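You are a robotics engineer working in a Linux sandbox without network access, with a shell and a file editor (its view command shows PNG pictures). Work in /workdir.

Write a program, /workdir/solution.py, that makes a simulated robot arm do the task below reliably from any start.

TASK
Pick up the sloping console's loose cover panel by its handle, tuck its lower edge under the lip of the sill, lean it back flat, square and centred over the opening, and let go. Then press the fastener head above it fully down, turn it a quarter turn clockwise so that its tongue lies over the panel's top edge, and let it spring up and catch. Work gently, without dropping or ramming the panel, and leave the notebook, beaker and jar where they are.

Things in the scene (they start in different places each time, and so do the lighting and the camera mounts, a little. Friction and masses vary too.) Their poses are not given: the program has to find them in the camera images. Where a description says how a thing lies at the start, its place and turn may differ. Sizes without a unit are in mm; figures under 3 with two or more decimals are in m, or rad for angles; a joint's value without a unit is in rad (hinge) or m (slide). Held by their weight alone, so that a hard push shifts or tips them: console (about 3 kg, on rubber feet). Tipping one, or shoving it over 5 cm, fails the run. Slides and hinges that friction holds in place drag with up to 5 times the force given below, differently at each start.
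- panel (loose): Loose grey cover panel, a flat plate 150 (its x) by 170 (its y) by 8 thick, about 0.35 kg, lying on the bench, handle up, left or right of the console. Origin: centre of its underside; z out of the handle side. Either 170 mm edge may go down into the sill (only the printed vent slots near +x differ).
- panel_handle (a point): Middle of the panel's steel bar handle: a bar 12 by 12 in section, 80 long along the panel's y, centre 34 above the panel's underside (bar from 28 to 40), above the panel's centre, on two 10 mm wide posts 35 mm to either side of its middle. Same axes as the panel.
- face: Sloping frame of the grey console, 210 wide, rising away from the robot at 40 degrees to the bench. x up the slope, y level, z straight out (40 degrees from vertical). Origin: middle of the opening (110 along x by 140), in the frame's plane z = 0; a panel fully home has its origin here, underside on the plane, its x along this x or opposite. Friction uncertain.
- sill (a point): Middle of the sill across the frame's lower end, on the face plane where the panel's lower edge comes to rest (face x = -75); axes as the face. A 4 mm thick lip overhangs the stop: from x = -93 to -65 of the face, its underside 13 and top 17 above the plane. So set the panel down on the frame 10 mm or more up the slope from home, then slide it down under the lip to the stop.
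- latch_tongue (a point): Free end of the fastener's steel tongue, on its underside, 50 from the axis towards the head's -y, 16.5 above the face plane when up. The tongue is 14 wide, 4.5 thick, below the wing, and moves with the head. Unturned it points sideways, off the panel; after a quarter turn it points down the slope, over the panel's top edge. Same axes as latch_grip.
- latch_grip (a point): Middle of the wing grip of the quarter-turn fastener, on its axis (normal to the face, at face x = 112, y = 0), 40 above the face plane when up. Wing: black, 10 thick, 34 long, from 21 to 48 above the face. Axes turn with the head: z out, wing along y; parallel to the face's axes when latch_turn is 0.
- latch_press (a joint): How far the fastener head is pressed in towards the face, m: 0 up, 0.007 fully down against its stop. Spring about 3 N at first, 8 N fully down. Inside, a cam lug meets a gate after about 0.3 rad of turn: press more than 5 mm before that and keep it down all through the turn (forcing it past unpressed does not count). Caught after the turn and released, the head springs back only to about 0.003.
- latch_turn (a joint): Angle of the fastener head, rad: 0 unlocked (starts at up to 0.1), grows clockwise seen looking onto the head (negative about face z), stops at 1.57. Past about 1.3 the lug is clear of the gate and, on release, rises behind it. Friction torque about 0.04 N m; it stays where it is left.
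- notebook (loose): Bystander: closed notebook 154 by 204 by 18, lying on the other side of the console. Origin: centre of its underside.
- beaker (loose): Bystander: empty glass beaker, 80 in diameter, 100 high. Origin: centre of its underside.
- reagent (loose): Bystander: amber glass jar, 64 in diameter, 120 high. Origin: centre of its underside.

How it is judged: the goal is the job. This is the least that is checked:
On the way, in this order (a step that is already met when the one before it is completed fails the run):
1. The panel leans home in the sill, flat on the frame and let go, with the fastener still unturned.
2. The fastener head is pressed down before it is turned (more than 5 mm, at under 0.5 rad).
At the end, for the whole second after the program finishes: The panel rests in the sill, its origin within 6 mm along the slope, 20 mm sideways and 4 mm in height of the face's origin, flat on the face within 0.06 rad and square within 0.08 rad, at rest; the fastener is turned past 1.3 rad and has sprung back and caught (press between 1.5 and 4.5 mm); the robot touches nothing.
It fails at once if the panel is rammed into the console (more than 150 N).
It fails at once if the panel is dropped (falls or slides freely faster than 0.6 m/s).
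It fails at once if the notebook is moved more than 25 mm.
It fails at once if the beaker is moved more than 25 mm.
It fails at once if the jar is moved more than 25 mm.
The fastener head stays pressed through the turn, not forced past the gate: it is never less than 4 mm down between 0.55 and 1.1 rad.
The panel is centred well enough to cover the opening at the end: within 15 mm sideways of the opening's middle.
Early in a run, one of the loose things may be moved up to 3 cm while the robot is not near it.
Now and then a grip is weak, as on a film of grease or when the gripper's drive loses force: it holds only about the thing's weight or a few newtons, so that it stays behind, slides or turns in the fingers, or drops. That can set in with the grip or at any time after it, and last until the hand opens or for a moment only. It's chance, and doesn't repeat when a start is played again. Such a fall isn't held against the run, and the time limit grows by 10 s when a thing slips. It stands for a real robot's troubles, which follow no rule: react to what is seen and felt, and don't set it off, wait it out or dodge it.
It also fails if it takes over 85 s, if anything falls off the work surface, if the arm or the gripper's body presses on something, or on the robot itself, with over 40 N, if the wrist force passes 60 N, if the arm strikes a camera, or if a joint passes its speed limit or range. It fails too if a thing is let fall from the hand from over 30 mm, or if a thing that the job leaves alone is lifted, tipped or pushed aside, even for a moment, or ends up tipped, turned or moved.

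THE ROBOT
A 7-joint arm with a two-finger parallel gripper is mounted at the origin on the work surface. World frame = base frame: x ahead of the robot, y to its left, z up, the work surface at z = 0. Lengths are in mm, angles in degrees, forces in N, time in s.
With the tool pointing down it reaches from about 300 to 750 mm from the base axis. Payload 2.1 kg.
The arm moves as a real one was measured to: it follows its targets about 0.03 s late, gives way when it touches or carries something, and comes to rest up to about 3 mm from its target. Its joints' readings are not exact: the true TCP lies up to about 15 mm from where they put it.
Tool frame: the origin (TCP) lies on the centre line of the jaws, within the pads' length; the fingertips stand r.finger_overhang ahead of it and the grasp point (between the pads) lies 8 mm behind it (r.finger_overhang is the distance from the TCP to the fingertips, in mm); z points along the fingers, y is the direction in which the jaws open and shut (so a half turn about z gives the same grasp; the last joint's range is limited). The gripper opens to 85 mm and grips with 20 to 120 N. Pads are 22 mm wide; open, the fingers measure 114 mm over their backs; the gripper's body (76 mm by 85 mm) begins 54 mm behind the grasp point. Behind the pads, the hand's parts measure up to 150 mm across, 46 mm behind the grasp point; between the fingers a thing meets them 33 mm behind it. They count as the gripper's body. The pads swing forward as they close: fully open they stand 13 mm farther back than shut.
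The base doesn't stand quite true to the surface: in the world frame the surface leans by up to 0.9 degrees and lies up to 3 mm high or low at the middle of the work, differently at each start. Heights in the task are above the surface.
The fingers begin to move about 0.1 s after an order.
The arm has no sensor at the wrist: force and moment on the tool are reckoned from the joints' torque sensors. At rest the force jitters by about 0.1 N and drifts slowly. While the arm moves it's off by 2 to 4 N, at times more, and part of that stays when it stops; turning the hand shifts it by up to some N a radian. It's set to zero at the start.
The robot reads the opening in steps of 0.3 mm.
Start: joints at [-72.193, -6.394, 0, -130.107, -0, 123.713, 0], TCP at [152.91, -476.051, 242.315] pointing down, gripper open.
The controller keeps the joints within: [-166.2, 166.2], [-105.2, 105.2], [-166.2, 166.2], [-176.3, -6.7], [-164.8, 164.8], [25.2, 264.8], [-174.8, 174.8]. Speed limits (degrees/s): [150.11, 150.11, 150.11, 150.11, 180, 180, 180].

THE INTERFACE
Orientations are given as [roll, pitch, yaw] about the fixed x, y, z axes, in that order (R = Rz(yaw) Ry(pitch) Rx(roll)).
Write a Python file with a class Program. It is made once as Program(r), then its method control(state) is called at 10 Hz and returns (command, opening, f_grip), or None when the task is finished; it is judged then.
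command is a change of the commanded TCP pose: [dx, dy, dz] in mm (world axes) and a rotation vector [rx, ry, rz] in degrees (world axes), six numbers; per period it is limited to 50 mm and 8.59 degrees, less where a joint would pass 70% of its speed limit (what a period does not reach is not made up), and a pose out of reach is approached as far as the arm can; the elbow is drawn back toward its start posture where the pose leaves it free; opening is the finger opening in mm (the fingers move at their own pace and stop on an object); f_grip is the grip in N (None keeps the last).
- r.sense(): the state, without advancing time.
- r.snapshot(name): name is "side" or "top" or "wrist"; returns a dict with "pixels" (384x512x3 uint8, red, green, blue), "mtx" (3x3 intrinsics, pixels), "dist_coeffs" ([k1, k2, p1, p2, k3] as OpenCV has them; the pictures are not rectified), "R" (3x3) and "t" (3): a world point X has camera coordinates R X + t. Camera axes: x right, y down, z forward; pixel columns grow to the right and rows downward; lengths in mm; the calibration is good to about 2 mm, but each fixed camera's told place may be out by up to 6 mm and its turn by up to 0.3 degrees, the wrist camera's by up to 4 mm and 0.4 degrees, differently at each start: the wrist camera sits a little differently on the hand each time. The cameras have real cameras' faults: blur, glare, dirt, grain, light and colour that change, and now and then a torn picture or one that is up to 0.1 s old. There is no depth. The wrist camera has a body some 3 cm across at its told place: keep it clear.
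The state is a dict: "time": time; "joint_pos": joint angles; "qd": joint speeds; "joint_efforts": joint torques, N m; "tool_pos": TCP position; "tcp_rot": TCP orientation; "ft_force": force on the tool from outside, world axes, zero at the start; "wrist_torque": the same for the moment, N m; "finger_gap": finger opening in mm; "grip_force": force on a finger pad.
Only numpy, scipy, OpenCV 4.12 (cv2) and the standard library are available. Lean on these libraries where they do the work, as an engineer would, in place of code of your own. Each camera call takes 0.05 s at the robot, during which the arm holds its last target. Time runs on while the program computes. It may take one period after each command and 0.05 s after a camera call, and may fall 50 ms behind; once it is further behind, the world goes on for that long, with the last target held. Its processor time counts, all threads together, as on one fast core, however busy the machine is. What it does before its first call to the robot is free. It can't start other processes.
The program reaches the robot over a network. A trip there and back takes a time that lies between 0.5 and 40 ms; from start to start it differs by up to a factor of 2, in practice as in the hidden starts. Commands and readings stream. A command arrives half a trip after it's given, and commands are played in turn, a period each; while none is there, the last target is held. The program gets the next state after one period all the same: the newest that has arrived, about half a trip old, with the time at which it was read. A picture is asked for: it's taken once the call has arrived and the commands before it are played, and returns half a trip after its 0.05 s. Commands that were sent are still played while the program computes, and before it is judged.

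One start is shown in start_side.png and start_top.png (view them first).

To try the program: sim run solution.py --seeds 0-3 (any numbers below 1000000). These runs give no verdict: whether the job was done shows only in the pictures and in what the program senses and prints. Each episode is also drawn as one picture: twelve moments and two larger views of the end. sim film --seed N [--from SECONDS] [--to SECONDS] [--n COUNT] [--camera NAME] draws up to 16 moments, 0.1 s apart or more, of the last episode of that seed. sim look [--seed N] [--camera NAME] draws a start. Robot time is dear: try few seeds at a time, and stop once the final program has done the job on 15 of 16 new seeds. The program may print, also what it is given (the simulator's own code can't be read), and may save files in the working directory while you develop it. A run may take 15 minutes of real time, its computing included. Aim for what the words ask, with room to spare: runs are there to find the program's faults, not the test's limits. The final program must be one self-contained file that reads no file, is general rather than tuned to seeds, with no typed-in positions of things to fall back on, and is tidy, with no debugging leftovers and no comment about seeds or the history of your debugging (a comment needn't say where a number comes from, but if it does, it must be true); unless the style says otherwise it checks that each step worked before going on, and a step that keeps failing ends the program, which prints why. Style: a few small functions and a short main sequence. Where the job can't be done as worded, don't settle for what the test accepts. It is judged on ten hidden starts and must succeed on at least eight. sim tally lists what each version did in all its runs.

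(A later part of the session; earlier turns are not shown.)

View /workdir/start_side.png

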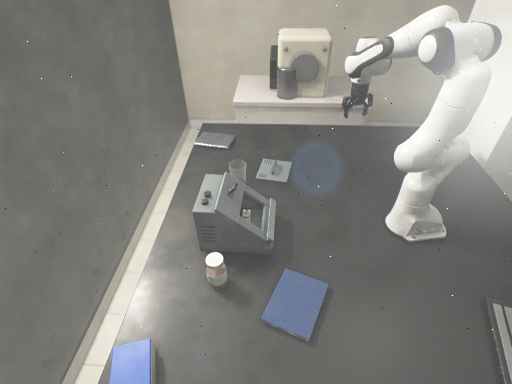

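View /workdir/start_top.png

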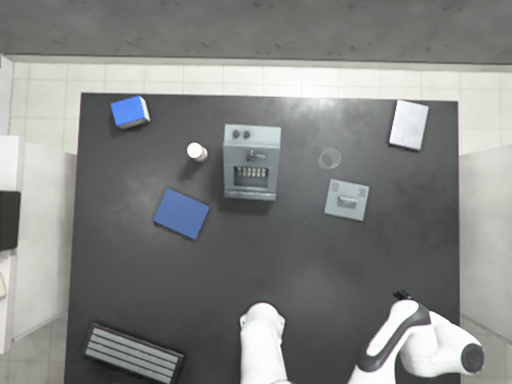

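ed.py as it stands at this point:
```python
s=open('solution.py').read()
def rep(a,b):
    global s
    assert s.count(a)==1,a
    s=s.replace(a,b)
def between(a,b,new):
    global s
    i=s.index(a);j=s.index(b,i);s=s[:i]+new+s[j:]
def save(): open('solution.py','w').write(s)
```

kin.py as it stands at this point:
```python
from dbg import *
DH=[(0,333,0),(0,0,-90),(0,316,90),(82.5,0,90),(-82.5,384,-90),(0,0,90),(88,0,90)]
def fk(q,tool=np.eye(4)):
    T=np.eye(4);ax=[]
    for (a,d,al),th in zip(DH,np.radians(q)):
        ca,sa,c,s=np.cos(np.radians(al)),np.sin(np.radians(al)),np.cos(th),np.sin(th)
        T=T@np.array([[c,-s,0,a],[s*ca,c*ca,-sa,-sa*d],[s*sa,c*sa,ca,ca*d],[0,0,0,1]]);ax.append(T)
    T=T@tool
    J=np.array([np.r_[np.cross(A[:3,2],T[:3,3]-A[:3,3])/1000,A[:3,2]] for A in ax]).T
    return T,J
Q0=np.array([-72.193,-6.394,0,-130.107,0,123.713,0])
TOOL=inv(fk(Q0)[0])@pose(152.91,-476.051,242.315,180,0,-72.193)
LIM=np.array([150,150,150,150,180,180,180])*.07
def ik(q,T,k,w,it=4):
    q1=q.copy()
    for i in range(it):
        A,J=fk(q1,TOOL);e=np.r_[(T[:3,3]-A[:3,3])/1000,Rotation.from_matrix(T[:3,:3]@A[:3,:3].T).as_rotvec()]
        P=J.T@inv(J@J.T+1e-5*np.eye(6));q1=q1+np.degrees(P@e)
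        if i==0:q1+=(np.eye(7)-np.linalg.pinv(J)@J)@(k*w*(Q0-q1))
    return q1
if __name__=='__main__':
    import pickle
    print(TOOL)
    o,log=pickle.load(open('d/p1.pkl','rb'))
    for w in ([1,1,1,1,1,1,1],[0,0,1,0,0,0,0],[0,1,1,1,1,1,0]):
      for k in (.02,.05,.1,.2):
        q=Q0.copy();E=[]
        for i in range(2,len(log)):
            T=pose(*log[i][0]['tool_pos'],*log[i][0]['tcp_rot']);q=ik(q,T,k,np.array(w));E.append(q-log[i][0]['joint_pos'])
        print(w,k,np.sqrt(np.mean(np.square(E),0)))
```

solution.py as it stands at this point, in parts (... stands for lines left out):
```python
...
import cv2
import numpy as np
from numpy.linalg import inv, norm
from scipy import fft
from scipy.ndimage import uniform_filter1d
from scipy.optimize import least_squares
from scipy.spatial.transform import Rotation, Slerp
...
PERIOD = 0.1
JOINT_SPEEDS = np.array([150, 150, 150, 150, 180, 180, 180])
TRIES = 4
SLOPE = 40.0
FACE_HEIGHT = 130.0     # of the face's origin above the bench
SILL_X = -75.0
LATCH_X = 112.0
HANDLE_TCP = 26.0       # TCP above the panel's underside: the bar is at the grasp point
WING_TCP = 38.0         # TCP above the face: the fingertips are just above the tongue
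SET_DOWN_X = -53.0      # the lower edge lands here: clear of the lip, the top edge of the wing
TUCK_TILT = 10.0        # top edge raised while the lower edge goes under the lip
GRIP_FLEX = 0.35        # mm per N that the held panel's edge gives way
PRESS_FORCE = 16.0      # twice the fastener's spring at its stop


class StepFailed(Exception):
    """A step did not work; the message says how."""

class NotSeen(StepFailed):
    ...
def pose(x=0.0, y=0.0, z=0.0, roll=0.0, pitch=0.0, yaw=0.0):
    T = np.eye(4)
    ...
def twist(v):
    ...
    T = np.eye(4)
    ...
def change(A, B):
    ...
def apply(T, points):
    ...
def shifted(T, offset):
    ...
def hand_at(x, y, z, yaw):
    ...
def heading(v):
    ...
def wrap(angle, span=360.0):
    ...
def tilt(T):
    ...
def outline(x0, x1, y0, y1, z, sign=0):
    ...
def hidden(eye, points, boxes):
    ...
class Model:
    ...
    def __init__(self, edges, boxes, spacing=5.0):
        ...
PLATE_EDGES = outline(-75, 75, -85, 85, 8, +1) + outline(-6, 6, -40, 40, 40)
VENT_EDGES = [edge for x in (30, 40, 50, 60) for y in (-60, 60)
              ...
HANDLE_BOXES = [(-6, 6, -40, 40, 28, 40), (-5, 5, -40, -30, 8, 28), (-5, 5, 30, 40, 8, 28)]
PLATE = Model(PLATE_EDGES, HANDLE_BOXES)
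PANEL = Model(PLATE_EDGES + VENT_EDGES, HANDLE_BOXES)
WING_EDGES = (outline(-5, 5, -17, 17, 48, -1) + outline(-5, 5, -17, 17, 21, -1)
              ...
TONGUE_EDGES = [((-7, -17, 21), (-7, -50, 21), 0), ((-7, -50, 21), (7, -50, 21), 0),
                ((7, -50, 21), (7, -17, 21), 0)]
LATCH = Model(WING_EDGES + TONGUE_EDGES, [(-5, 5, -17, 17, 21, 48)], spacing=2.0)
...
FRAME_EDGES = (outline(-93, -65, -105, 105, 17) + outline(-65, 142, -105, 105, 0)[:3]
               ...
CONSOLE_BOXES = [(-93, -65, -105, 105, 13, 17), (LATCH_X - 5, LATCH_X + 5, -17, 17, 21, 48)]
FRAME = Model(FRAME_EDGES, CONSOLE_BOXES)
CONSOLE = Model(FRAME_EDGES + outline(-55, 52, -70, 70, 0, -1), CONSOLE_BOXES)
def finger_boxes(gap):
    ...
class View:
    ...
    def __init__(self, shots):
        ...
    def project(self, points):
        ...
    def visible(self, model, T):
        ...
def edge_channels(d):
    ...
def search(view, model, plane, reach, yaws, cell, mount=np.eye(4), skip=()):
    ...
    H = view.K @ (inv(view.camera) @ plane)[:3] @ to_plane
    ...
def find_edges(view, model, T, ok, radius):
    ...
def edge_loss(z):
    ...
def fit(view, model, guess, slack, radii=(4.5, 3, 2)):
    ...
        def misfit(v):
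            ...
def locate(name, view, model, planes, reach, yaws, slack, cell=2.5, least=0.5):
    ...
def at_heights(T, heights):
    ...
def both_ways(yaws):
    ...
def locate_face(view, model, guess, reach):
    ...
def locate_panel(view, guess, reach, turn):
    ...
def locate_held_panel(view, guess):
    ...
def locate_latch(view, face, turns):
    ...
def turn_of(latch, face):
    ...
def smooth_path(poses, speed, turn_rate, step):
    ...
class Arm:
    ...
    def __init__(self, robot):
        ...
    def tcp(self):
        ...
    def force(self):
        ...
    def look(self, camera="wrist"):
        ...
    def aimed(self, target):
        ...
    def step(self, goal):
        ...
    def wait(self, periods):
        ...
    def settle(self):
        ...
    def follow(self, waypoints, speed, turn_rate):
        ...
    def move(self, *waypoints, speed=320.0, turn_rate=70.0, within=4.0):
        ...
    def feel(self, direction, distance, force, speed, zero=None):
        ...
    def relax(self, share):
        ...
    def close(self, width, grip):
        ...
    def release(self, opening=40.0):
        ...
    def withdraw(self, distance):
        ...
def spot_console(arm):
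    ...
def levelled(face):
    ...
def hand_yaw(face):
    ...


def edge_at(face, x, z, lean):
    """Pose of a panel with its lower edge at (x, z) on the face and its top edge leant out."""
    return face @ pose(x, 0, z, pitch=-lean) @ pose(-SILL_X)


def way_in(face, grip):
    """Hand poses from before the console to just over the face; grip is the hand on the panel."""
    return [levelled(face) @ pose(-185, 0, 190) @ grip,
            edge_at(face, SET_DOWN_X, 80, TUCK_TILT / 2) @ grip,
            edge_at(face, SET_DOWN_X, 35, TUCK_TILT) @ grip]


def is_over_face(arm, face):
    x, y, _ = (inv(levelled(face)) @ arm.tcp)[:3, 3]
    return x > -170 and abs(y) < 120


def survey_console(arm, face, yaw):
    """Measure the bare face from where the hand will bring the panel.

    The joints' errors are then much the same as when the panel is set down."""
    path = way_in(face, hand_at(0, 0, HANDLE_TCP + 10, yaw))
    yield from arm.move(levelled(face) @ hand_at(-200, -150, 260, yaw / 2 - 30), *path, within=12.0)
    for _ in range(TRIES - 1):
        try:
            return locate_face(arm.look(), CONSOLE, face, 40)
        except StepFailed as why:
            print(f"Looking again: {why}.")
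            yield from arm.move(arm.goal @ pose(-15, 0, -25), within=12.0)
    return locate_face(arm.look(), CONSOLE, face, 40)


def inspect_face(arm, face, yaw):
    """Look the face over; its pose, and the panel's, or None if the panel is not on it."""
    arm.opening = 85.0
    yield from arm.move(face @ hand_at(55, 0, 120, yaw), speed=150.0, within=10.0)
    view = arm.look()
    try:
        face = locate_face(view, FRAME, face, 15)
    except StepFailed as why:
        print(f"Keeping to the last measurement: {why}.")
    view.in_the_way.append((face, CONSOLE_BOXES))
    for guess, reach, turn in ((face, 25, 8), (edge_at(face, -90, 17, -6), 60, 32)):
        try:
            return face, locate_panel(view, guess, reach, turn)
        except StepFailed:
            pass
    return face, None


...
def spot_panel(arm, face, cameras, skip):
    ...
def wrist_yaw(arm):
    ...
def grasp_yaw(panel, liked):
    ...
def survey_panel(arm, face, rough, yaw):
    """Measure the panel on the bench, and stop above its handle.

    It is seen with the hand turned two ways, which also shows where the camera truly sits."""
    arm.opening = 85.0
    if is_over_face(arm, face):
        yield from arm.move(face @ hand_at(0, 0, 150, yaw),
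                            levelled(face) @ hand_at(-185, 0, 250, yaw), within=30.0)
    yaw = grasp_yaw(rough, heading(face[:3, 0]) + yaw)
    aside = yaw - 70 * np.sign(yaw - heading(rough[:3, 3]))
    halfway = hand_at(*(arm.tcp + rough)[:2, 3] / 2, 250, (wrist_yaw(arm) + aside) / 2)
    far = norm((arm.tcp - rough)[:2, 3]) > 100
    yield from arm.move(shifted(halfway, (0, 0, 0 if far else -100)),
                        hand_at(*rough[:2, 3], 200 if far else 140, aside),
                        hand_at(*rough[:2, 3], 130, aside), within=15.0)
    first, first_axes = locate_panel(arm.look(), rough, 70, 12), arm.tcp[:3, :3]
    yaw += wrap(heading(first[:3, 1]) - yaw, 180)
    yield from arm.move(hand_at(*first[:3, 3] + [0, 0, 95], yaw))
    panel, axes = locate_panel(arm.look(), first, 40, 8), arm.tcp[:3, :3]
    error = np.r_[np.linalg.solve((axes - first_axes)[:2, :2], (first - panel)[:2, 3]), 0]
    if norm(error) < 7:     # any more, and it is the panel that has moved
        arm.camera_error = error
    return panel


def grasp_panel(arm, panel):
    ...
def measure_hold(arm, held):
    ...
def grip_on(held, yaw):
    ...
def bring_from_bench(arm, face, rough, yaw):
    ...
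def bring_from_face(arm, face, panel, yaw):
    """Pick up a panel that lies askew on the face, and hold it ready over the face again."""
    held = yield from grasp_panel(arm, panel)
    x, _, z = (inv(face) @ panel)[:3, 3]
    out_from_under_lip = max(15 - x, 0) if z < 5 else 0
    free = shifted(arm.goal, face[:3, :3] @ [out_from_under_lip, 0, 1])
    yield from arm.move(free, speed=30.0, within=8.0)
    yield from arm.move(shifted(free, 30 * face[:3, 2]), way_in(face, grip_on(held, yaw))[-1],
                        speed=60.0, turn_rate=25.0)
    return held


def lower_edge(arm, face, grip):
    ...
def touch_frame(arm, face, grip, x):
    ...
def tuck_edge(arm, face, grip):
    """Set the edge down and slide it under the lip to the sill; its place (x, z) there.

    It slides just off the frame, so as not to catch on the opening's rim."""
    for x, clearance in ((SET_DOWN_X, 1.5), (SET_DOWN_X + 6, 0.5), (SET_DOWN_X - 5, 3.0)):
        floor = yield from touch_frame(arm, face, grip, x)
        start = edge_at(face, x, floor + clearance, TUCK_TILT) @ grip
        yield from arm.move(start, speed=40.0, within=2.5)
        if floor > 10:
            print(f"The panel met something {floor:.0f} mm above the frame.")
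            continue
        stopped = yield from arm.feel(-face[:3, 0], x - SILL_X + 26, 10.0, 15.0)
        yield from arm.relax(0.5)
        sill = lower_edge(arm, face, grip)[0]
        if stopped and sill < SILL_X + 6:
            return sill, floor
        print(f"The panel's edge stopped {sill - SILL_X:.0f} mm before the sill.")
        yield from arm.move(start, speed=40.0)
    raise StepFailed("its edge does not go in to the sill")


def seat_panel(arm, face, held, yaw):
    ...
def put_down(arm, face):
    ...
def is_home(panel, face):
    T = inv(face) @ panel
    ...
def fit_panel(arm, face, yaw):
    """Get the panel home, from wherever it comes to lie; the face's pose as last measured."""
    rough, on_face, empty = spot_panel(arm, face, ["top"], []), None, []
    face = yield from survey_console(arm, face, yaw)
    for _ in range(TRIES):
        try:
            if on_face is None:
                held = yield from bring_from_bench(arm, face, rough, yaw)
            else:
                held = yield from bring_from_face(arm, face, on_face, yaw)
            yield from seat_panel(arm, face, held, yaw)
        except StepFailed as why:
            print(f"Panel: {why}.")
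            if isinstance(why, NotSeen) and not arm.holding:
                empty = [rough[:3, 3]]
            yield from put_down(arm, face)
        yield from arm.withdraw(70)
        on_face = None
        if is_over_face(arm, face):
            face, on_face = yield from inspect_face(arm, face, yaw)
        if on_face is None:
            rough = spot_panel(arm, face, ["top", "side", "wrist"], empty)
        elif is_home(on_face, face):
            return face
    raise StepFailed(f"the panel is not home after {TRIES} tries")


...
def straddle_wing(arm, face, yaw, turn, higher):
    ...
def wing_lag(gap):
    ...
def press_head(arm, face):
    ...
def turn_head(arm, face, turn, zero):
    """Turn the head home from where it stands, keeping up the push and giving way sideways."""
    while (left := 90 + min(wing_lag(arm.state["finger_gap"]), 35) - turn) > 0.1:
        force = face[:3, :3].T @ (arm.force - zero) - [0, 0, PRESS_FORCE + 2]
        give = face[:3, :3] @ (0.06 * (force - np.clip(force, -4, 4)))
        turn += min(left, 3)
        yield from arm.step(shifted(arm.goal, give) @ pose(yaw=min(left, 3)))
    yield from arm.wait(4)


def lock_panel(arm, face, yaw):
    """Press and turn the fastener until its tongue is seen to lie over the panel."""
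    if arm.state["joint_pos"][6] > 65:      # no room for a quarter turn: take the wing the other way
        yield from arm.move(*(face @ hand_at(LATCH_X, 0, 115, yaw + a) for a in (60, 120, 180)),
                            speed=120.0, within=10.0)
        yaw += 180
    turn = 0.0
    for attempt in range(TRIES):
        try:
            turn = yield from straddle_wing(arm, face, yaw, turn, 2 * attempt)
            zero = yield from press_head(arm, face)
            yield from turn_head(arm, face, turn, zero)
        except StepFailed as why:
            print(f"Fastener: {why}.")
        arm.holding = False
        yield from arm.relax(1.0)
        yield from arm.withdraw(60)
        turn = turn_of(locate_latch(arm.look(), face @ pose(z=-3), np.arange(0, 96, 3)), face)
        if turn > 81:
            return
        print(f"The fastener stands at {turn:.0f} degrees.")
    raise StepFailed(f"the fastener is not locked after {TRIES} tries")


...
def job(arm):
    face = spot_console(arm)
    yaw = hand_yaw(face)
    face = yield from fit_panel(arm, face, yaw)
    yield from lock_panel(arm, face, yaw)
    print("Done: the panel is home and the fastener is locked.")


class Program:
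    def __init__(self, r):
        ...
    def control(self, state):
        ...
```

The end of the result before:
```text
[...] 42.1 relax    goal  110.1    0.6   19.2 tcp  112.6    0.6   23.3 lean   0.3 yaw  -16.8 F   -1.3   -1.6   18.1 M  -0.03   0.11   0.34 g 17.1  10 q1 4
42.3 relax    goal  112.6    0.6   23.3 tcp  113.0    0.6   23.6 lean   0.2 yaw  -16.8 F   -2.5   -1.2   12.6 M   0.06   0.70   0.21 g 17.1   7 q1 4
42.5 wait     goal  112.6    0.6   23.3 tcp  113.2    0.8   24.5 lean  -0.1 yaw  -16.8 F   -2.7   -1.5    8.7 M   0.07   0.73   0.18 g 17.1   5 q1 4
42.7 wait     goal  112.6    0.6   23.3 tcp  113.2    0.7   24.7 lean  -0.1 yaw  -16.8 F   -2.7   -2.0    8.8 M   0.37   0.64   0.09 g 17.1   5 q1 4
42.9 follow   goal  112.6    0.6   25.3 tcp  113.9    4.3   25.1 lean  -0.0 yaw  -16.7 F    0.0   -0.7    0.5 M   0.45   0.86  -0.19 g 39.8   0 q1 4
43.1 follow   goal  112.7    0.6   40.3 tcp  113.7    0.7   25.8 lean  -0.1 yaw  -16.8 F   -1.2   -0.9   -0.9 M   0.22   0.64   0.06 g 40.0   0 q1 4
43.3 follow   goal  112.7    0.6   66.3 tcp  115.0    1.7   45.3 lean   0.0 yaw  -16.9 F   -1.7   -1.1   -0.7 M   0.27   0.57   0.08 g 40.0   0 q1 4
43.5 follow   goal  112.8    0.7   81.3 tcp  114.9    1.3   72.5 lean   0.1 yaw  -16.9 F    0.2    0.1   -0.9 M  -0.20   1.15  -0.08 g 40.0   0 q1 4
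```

```bash
cd /workdir; python3 - <<'E'
from ed import *
between("    def feel","    def relax",'''    def feel(self, direction, distance, force, speed):
        """Advance, slower as the push builds up, until it reaches this force; whether it did."""
        zero, push = self.force, 0.0
        while distance > 0:
            stride = speed * PERIOD * np.clip(1.2 - push / force, 0.4, 1.0)
            distance -= stride
            yield from self.step(shifted(self.goal, direction * stride))
            if (zero - self.force) @ direction > force:
                yield from self.wait(2)         # the force is reckoned better at rest
            push = (zero - self.force) @ direction
            if push > force:
                return True
        return False

''')
rep("x - SILL_X + 26, 10.0, 15.0","x - SILL_X + 26, 10.0, 18.0")
rep("(0.06 * (force - np.clip(force, -4, 4)))","((force - np.clip(force, -4, 4)) * [0.06, 0.06, 0.025])")
rep("""        arm.holding = False
        yield from arm.relax(1.0)
        yield from arm.withdraw(60)
""","""        yield from let_head_rise(arm)
""")
rep('''def lock_panel''','''def let_head_rise(arm):
    """Slacken the grip and lift the fingertips off the head before opening wide."""
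    arm.holding, arm.opening = False, max(arm.opening, 12.0)
    yield from arm.follow([arm.tcp, arm.tcp @ pose(z=-10)], 20.0, 20.0)
    yield from arm.withdraw(50)


def lock_panel''')
save()
E
cat > mock.py <<'E'
import sys,io,contextlib,multiprocessing as mp,collections
from kin import *
import solution as S
lo=np.array([-166.2,-105.2,-166.2,-176.3,-164.8,25.2,-174.8]);hi=np.array([166.2,105.2,166.2,-6.7,164.8,264.8,174.8])
W=np.array([0,1,1,1,1,1,0])
def ikc(q,T):
    q1=q.copy()
    for i in range(4):
        A,J=fk(q1,TOOL);e=np.r_[(T[:3,3]-A[:3,3])/1000,cv2.Rodrigues(T[:3,:3]@A[:3,:3].T)[0].ravel()]
        P=J.T@inv(J@J.T+1e-5*np.eye(6));q1=q1+np.degrees(P@e)
        if i==0:q1+=(np.eye(7)-P@J)@(.062*W*(Q0-q1))
        q1=np.clip(q1,lo,hi)
    return q1
def run(seed):
    g=np.random.default_rng(seed)
    x,y=g.uniform(540,655),g.uniform(-75,75);yaw=g.uniform(-16,16)
    if seed%2: yaw=np.degrees(np.arctan2(y,x))+g.uniform(-6,6)
    F=pose(x,y,130,0,-40,yaw);side=g.choice([-1,1]);P=pose(g.uniform(420,560),y+side*g.uniform(260,420),0,yaw=g.uniform(-38,38))
    Q=[Q0.copy()]*3;st={'gap':85,'turn':0};marg=[]
    class R:
        def sense(s):
            q=(Q[-1]+Q[-2]*2)/3 if 0 else Q[-2];T=fk(q,TOOL)[0]
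            return dict(time=len(Q)/10,joint_pos=q,qd=(Q[-2]-Q[-3])*10,tool_pos=T[:3,3],tcp_rot=eul(T)[3:],ft_force=np.zeros(3),finger_gap=max(st['gap'],9.6),grip_force=80)
    class V: in_the_way=[]
    S.Arm.look=lambda s,c='wrist':V()
    S.spot_console=lambda a:F@pose(*g.uniform(-10,10,3),yaw=g.uniform(-1.5,1.5))
    S.spot_panel=lambda *a:P
    S.locate_face=lambda *a:F
    S.locate_panel=lambda v,guess,*a:P if guess[2,3]<50 else F
    S.locate_held_panel=lambda v,guess:guess
    S.locate_latch=lambda v,f,t:F@pose(112,yaw=-90 if len(t)>10 and st['turn'] else -3)
    def feel(s,d,dist,f,speed):
        if f>12: st['turn']=1
        for _ in range(20): yield from s.step(S.shifted(s.goal,d*{5.5:25,10.:22}.get(f,14)/20))
        yield from s.wait(3)
        return True
    S.Arm.feel=feel
    r=R();out=io.StringIO();worst=(99,'',0);ph=''
    with contextlib.redirect_stdout(out):
        p=S.Program(r)
        while len(Q)<1500:
            c=p.control(r.sense())
            if c is None:break
            gen=p.commands;n=[]
            while gen is not None: n.append(gen.gi_code.co_name);gen=gen.gi_yieldfrom
            ph=[k for k in n if k not in('step','wait','settle','follow','move','feel','relax','close','release')][-1]
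            q=Q[-1];T=fk(q,TOOL)[0];B=twist(c[0]);B[:3,:3]=B[:3,:3]@T[:3,:3];B[:3,3]+=T[:3,3]
            d=ikc(q,B)-q;Q.append(q+d/max(1,np.abs(d/LIM).max()));st['gap']=c[1]
            m=np.minimum(Q[-1]-lo,hi-Q[-1])
            if m.min()<worst[0]:worst=(m.min(),ph,m.argmin()+1)
    return seed,round(x),round(y),round(yaw-np.degrees(np.arctan2(y,x)),1),side,len(Q)/10,worst,out.getvalue().strip().replace('\n','|')
if __name__=='__main__':
    R=mp.Pool(4).map(run,range(int(sys.argv[1]),int(sys.argv[2])),chunksize=2)
    for r in sorted(R,key=lambda r:r[3]):
        if r[6][0]<3 or not r[7].startswith('Done'):print(*r[:6],'%.0f %s j%d'%r[6],r[7][:110])
    print('time',np.percentile([r[5] for r in R],[10,50,90,100]),'fail',sum('Done' not in r[7] for r in R),'of',len(R))
E
time OMP_NUM_THREADS=1 python3 mock.py 0 200
```

```text
34 540 56 -14.1 -1 41.3 3 bring_from_bench j4 Done: the panel is home and the fastener is locked.
78 588 62 -5.5 -1 36.2 0 inspect_face j7 Giving up: the arm stays 0 mm from its target.
19 588 64 -5.3 -1 36.6 0 inspect_face j7 Giving up: the arm stays 0 mm from its target.
193 598 -37 -4.4 -1 36.8 0 inspect_face j7 Giving up: the arm stays 0 mm from its target.
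131 614 15 -4.2 -1 37.9 0 inspect_face j7 Giving up: the arm stays 0 mm from its target.
123 618 -67 -3.8 -1 39.8 0 inspect_face j7 Giving up: the arm stays 0 mm from its target.
93 653 6 -0.8 1 45.3 0 survey_panel j5 Done: the panel is home and the fastener is locked.
158 651 42 -0.6 -1 45.0 0 withdraw j7 Done: the panel is home and the fastener is locked.
181 630 13 1.2 1 29.7 0 survey_console j5 Panel: the arm stays 208 mm from its target.|Giving up: the arm stays 28 mm from its target.
84 624 60 2.5 1 47.4 2 survey_console j5 Done: the panel is home and the fastener is locked.
114 624 -54 2.8 -1 47.9 1 survey_console j5 Done: the panel is home and the fastener is locked.
165 593 12 5.3 1 39.3 0 inspect_face j7 Giving up: the arm stays 0 mm from its target.
188 551 33 7.4 1 35.4 0 inspect_face j7 Giving up: the arm stays 0 mm from its target.
162 548 -40 8.8 1 33.5 0 inspect_face j7 Giving up: the arm stays 0 mm from its target.
time [39.39 42.2  45.61 47.9 ] fail 9 of 200

real	2m19.482s
user	8m54.047s
sys	0m0.590s
```

```bash
cd /workdir; python3 - <<'E'
from ed import *
between("def way_in","def is_over_face",'''def way_in(face, grip):
    """Hand poses from before the console to just over the face; grip is the hand on the panel.

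    The hand tilts near the base, where the elbow can carry the wrist past its singularity."""
    back = -levelled(face)[:3, 0] * max(norm(face[:2, 3]) - TILT_RADIUS, 0)
    return [shifted(levelled(face) @ pose(-175, 0, 190), 0.7 * back) @ grip,
            shifted(edge_at(face, SET_DOWN_X, 75, TUCK_TILT), back) @ grip,
            edge_at(face, SET_DOWN_X, 65, TUCK_TILT) @ grip,
            edge_at(face, SET_DOWN_X, 35, TUCK_TILT) @ grip]


''')
rep("GRIP_FLEX =","TILT_RADIUS = 570.0     # for a face further off than this, the hand tilts that much earlier\nGRIP_FLEX =")
rep('''def inspect_face(arm, face, yaw):''','''def inspect_face(arm, face):''')
rep('''    arm.opening = 85.0
    yield from arm.move(face @ hand_at(55, 0, 120, yaw), speed=150.0, within=10.0)
''','''    arm.opening = 85.0
    yield from arm.move(face @ hand_at(45, 0, 125, 0), speed=150.0, within=10.0)
''')
rep("inspect_face(arm, face, yaw)","inspect_face(arm, face)")
rep("yield from arm.withdraw(70)","yield from arm.withdraw(50)")
between("    if arm.state[\"joint_pos\"][6] > 65","    turn = 0.0",'''    yield from arm.move(face @ hand_at(LATCH_X, 0, 85, 0), speed=120.0)
    yaw = 90.0 if arm.state["joint_pos"][6] > -45 else -90.0      # leaves the wrist room to turn
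''')
rep("def lock_panel(arm, face, yaw)","def lock_panel(arm, face)")
rep("yield from lock_panel(arm, face, yaw)","yield from lock_panel(arm, face)")
rep('''    held = yield from grasp_panel(arm, panel)
    x, _, z =''','''    yield from arm.move(panel @ hand_at(0, 0, 90, yaw + wrap(heading((inv(face) @ panel)[:3, 0]), 360) * 0), speed=120.0)
    held = yield from grasp_panel(arm, panel)
    x, _, z =''')
rep('''    yield from arm.move(panel @ hand_at(0, 0, 90, yaw + wrap(heading((inv(face) @ panel)[:3, 0]), 360) * 0), speed=120.0)
''','''    yield from arm.move(face @ hand_at(20, 0, 110, yaw), speed=120.0)
    panel = locate_panel(arm.look(), panel, 15, 0)
''')
rep("""        yield from arm.move(face @ hand_at(0, 0, 150, yaw),
                            levelled(face) @ hand_at(-185, 0, 250, yaw), within=30.0)""","""        yield from arm.move(*way_in(face, hand_at(0, 0, 60, yaw))[2::-1], within=30.0)""")
save()
E
sed -i 's/if seed%2: yaw=np.degrees(np.arctan2(y,x))+g.uniform(-6,6)/if seed%4: yaw=np.degrees(np.arctan2(y,x))+g.uniform(-9,9)/; s/r\[6\]\[0\]<3/r[6][0]<5/' mock.py; OMP_NUM_THREADS=1 python3 mock.py 0 240
```

```text
11 555 0 -8.5 -1 43.0 4 survey_panel j4 Done: the panel is home and the fastener is locked.
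2 570 -30 -7.3 -1 43.3 2 lock_panel j5 Done: the panel is home and the fastener is locked.
167 553 22 -6.2 -1 44.0 0 lock_panel j5 Done: the panel is home and the fastener is locked.
136 555 -64 -5.6 -1 43.2 4 survey_panel j4 Done: the panel is home and the fastener is locked.
157 570 54 -5.5 -1 44.2 0 lock_panel j5 Done: the panel is home and the fastener is locked.
156 556 -74 -5.3 -1 43.0 5 survey_panel j4 Done: the panel is home and the fastener is locked.
58 576 57 -5.2 1 45.5 0 lock_panel j5 Done: the panel is home and the fastener is locked.
32 558 11 -5.0 -1 43.3 4 survey_panel j4 Done: the panel is home and the fastener is locked.
65 545 3 -4.9 1 42.8 2 survey_panel j4 Done: the panel is home and the fastener is locked.
33 591 10 -4.4 1 45.4 0 lock_panel j5 Done: the panel is home and the fastener is locked.
161 594 33 -4.3 -1 43.8 0 lock_panel j5 Done: the panel is home and the fastener is locked.
29 546 1 -4.2 1 42.2 2 survey_panel j4 Done: the panel is home and the fastener is locked.
171 552 39 -4.1 1 42.7 3 survey_panel j4 Done: the panel is home and the fastener is locked.
62 610 37 -3.8 -1 44.3 2 inspect_face j7 Done: the panel is home and the fastener is locked.
172 560 63 -3.7 -1 42.1 5 survey_panel j4 Done: the panel is home and the fastener is locked.
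102 558 13 -3.6 -1 42.6 4 survey_panel j4 Done: the panel is home and the fastener is locked.
182 559 -27 -3.6 1 42.6 4 survey_panel j4 Done: the panel is home and the fastener is locked.
195 544 -62 -3.6 1 41.5 2 survey_panel j4 Done: the panel is home and the fastener is locked.
150 541 65 -3.0 1 43.5 2 survey_panel j4 Done: the panel is home and the fastener is locked.
25 558 -75 -2.4 -1 43.0 5 survey_panel j4 Done: the panel is home and the fastener is locked.
164 548 -22 -2.0 1 42.8 2 survey_panel j4 Done: the panel is home and the fastener is locked.
239 542 -39 -1.6 1 42.3 2 survey_panel j4 Done: the panel is home and the fastener is locked.
233 551 12 -1.1 -1 41.6 5 survey_panel j4 Done: the panel is home and the fastener is locked.
85 545 -4 -0.4 -1 42.3 2 survey_panel j4 Done: the panel is home and the fastener is locked.
173 548 1 -0.1 1 42.4 4 survey_panel j4 Done: the panel is home and the fastener is locked.
3 550 -39 1.5 -1 42.9 5 survey_panel j4 Done: the panel is home and the fastener is locked.
113 548 -52 2.0 1 43.0 4 survey_panel j4 Done: the panel is home and the fastener is locked.
34 540 56 2.7 -1 44.9 3 survey_panel j4 Done: the panel is home and the fastener is locked.
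26 597 -40 3.8 1 45.2 1 lock_panel j5 Done: the panel is home and the fastener is locked.
186 603 20 4.0 -1 45.4 3 inspect_face j7 Done: the panel is home and the fastener is locked.
69 607 4 4.2 1 45.5 4 inspect_face j7 Done: the panel is home and the fastener is locked.
107 615 -3 4.2 1 45.9 4 inspect_face j7 Done: the panel is home and the fastener is locked.
149 549 -36 4.3 1 44.3 4 survey_panel j4 Done: the panel is home and the fastener is locked.
162 548 -40 5.6 1 43.4 5 survey_panel j4 Done: the panel is home and the fastener is locked.
103 576 -41 6.5 1 43.4 0 lock_panel j5 Done: the panel is home and the fastener is locked.
214 551 -12 7.3 -1 44.8 5 survey_panel j4 Done: the panel is home and the fastener is locked.
127 547 -44 7.4 1 43.8 4 survey_panel j4 Done: the panel is home and the fastener is locked.
188 551 33 7.4 1 43.9 4 lock_panel j5 Done: the panel is home and the fastener is locked.
53 541 33 7.8 -1 44.6 4 survey_panel j4 Done: the panel is home and the fastener is locked.
142 543 -59 8.3 -1 44.1 4 survey_panel j4 Done: the panel is home and the fastener is locked.
126 541 66 8.6 -1 44.4 4 survey_panel j4 Done: the panel is home and the fastener is locked.
230 541 2 8.9 -1 45.1 3 survey_panel j4 Done: the panel is home and the fastener is locked.
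time [42.7 44.2 45.9 47.3] fail 0 of 240
```

```bash
cd /workdir; python3 - <<'E'
from ed import *
rep("hand_at(0, 0, 60, yaw))[2::-1]","hand_at(0, 0, HANDLE_TCP, yaw))[2::-1]")
save()
s=open('mock.py').read()
s=s.replace("    r=R();out","    rel=[]\n    r=R();out").replace("            q=Q[-1];T=fk","            if ph=='withdraw' and not rel: rel+=[Q[-1],F]\n            q=Q[-1];T=fk").replace(".replace('\\n','|')",".replace('\\n','|'),rel")
s=s.replace("    for r in sorted","    import pickle;pickle.dump([r[8] for r in R],open('d/rel.pkl','wb'))\n    for r in sorted")
open('mock.py','w').write(s)
E
OMP_NUM_THREADS=1 python3 mock.py 0 240 | grep -v lock_panel
cat > var.py <<'E'
from mock import *
import pickle
REL=[r for r in pickle.load(open('d/rel.pkl','rb')) if r]
def go(q,Ts,v,w,hold,rec):
    path=S.smooth_path([fk(q,TOOL)[0],*Ts],v,w,.1)
    for T in list(path)+[path[-1]]*hold:
        for k in range(6):
            d=ikc(q,T)-q;m=np.abs(d/LIM).max()/.75;q=q+d/max(1,m);rec.append(q)
            if m<=1:break
    return q
def one(a):
    (q,F),(ix,iy,iz,lean,v,lz)=a;rec=[]
    q=go(q,[fk(q,TOOL)[0]@pose(z=-50)],150,70,3,rec)
    q=go(q,[F@pose(ix,iy,iz,pitch=-lean)@hand_at(0,0,0,0)],v,70,3,rec)
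    q=go(q,[F@hand_at(112,0,lz,0)],v,70,3,rec);q5=q[4]
    y=90 if q[6]>-45 else -90
    q=go(q,[F@hand_at(112,0,75,y)],v,70,3,rec)
    q=go(q,[F@hand_at(112,0,38,y)],50,70,7,rec)
    q=go(q,[F@hand_at(112,0,22,y)],10,70,7,rec)
    q=go(q,[F@hand_at(112,0,22,y-45),F@hand_at(112,0,22,y-90)],10,30,7,rec)
    q=go(q,[F@hand_at(112,0,82,y-90)],100,30,3,rec)
    Q=np.array(rec);return np.r_[np.minimum(Q-lo,hi-Q).min(0),len(rec)/10]
if __name__=='__main__':
  with mp.Pool(4) as p:
    for V in eval(sys.argv[1]):
        M=np.array(p.map(one,[(r,V) for r in REL]));print(V,'min',M.min(0).round(),'n<10',(M[:,:7]<10).sum(0),'t',M[:,7].mean().round(1),flush=True)
E
OMP_NUM_THREADS=1 python3 var.py "[(45,0,125,0,150,85),(45,0,100,0,120,75),(45,0,115,0,70,75),(45,0,115,8,120,75),(45,0,115,-12,120,75),(70,0,100,-12,120,75)]"
```

```text
136 555 -64 -5.6 -1 43.1 5 survey_console j4 Done: the panel is home and the fastener is locked.
65 545 3 -4.9 1 42.7 3 survey_console j4 Done: the panel is home and the fastener is locked.
29 546 1 -4.2 1 42.1 2 survey_console j4 Done: the panel is home and the fastener is locked.
62 610 37 -3.8 -1 44.3 2 inspect_face j7 Done: the panel is home and the fastener is locked.
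195 544 -62 -3.6 1 41.5 5 survey_console j4 Done: the panel is home and the fastener is locked.
150 541 65 -3.0 1 43.3 3 survey_console j4 Done: the panel is home and the fastener is locked.
164 548 -22 -2.0 1 42.6 4 survey_console j4 Done: the panel is home and the fastener is locked.
239 542 -39 -1.6 1 42.2 4 survey_console j4 Done: the panel is home and the fastener is locked.
85 545 -4 -0.4 -1 42.2 4 survey_console j4 Done: the panel is home and the fastener is locked.
186 603 20 4.0 -1 45.2 3 inspect_face j7 Done: the panel is home and the fastener is locked.
69 607 4 4.2 1 45.5 4 inspect_face j7 Done: the panel is home and the fastener is locked.
107 615 -3 4.2 1 45.7 4 inspect_face j7 Done: the panel is home and the fastener is locked.
time [42.6  44.15 45.9  47.9 ] fail 0 of 240
(45, 0, 125, 0, 150, 85) min [20. 57. 27. 10.  0. 50.  5. 17.] n<10 [ 0  0  0  3 20  0  5] t 17.7
(45, 0, 100, 0, 120, 75) min [20. 57. 23. 10.  1. 52. 19. 17.] n<10 [0 0 0 2 7 0 0] t 17.7
(45, 0, 115, 0, 70, 75) min [20. 57. 24. 10.  1. 50. 11. 18.] n<10 [ 0  0  0  2 12  0  0] t 18.3
(45, 0, 115, 8, 120, 75) min [19. 57. 21.  9. 14. 49. 26. 17.] n<10 [ 0  0  0 12  0  0  0] t 18.0
(45, 0, 115, -12, 120, 75) min [20. 52. 27. 10.  0. 29.  0. 17.] n<10 [ 0  0  0  2 31  0 51] t 18.0
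(70, 0, 100, -12, 120, 75) min [20. 57. 27. 10.  0. 41.  0. 17.] n<10 [ 0  0  0  2 16  0 46] t 17.7
```

```bash
cd /workdir; OMP_NUM_THREADS=1 python3 var.py "[(35,0,110,8,120,75),(35,0,105,10,120,75),(40,0,105,6,120,75)]"
python3 - <<'E'
from ed import *
rep("SET_DOWN_X, 75, TUCK_TILT","SET_DOWN_X, 62, TUCK_TILT");rep("SET_DOWN_X, 65, TUCK_TILT","SET_DOWN_X, 55, TUCK_TILT")
rep("HANDLE_TCP + 10, yaw","HANDLE_TCP + 5, yaw")
rep("""    yield from arm.move(face @ hand_at(45, 0, 125, 0), speed=150.0, within=10.0)
""","""    viewpoint = face @ pose(35, 0, 110, pitch=-8) @ hand_at(0, 0, 0, 0)   # off the wrist's singularity
    yield from arm.move(viewpoint, speed=120.0, within=10.0)
""")
rep("hand_at(LATCH_X, 0, 85, 0)","hand_at(LATCH_X, 0, 75, 0)")
save()
E
OMP_NUM_THREADS=1 python3 mock.py 300 540
```

```text
(35, 0, 110, 8, 120, 75) min [18. 57. 20.  8. 14. 50. 26. 18.] n<10 [ 0  0  0 19  0  0  0] t 18.0
(35, 0, 105, 10, 120, 75) min [12. 57. 15.  8. 12. 50. 25. 17.] n<10 [ 0  0  0 20  0  0  0] t 18.0
(40, 0, 105, 6, 120, 75) min [19. 57. 22.  9. 10. 49. 23. 17.] n<10 [0 0 0 7 1 0 0] t 17.9
416 540 -2 -7.8 -1 43.8 5 bring_from_bench j4 Done: the panel is home and the fastener is locked.
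413 545 -2 -7.6 1 43.0 4 survey_console j4 Done: the panel is home and the fastener is locked.
522 541 23 -5.1 -1 43.4 4 survey_console j4 Done: the panel is home and the fastener is locked.
395 548 22 -0.6 1 43.1 5 survey_console j4 Done: the panel is home and the fastener is locked.
431 547 51 1.1 -1 42.6 5 survey_console j4 Done: the panel is home and the fastener is locked.
333 646 50 5.5 -1 25.7 0 survey_panel j6 Panel: the arm stays 101 mm from its target.|Giving up: the arm stays 21 mm from its target.
481 640 26 5.7 -1 44.9 0 survey_panel j6 Done: the panel is home and the fastener is locked.
528 641 -35 6.2 1 26.5 0 survey_panel j6 Panel: the arm stays 131 mm from its target.|Giving up: the arm stays 27 mm from its target.
438 639 28 6.3 1 50.4 0 survey_panel j6 Panel: the arm stays 411 mm from its target.|Giving up: the arm stays 34 mm from its target.
511 649 -8 7.1 -1 22.5 0 survey_panel j6 Panel: the arm stays 34 mm from its target.|Giving up: the arm stays 28 mm from its target.
488 542 -73 20.4 1 42.4 1 bring_from_bench j4 Done: the panel is home and the fastener is locked.
time [43.  44.5 46.8 50.4] fail 4 of 240
```

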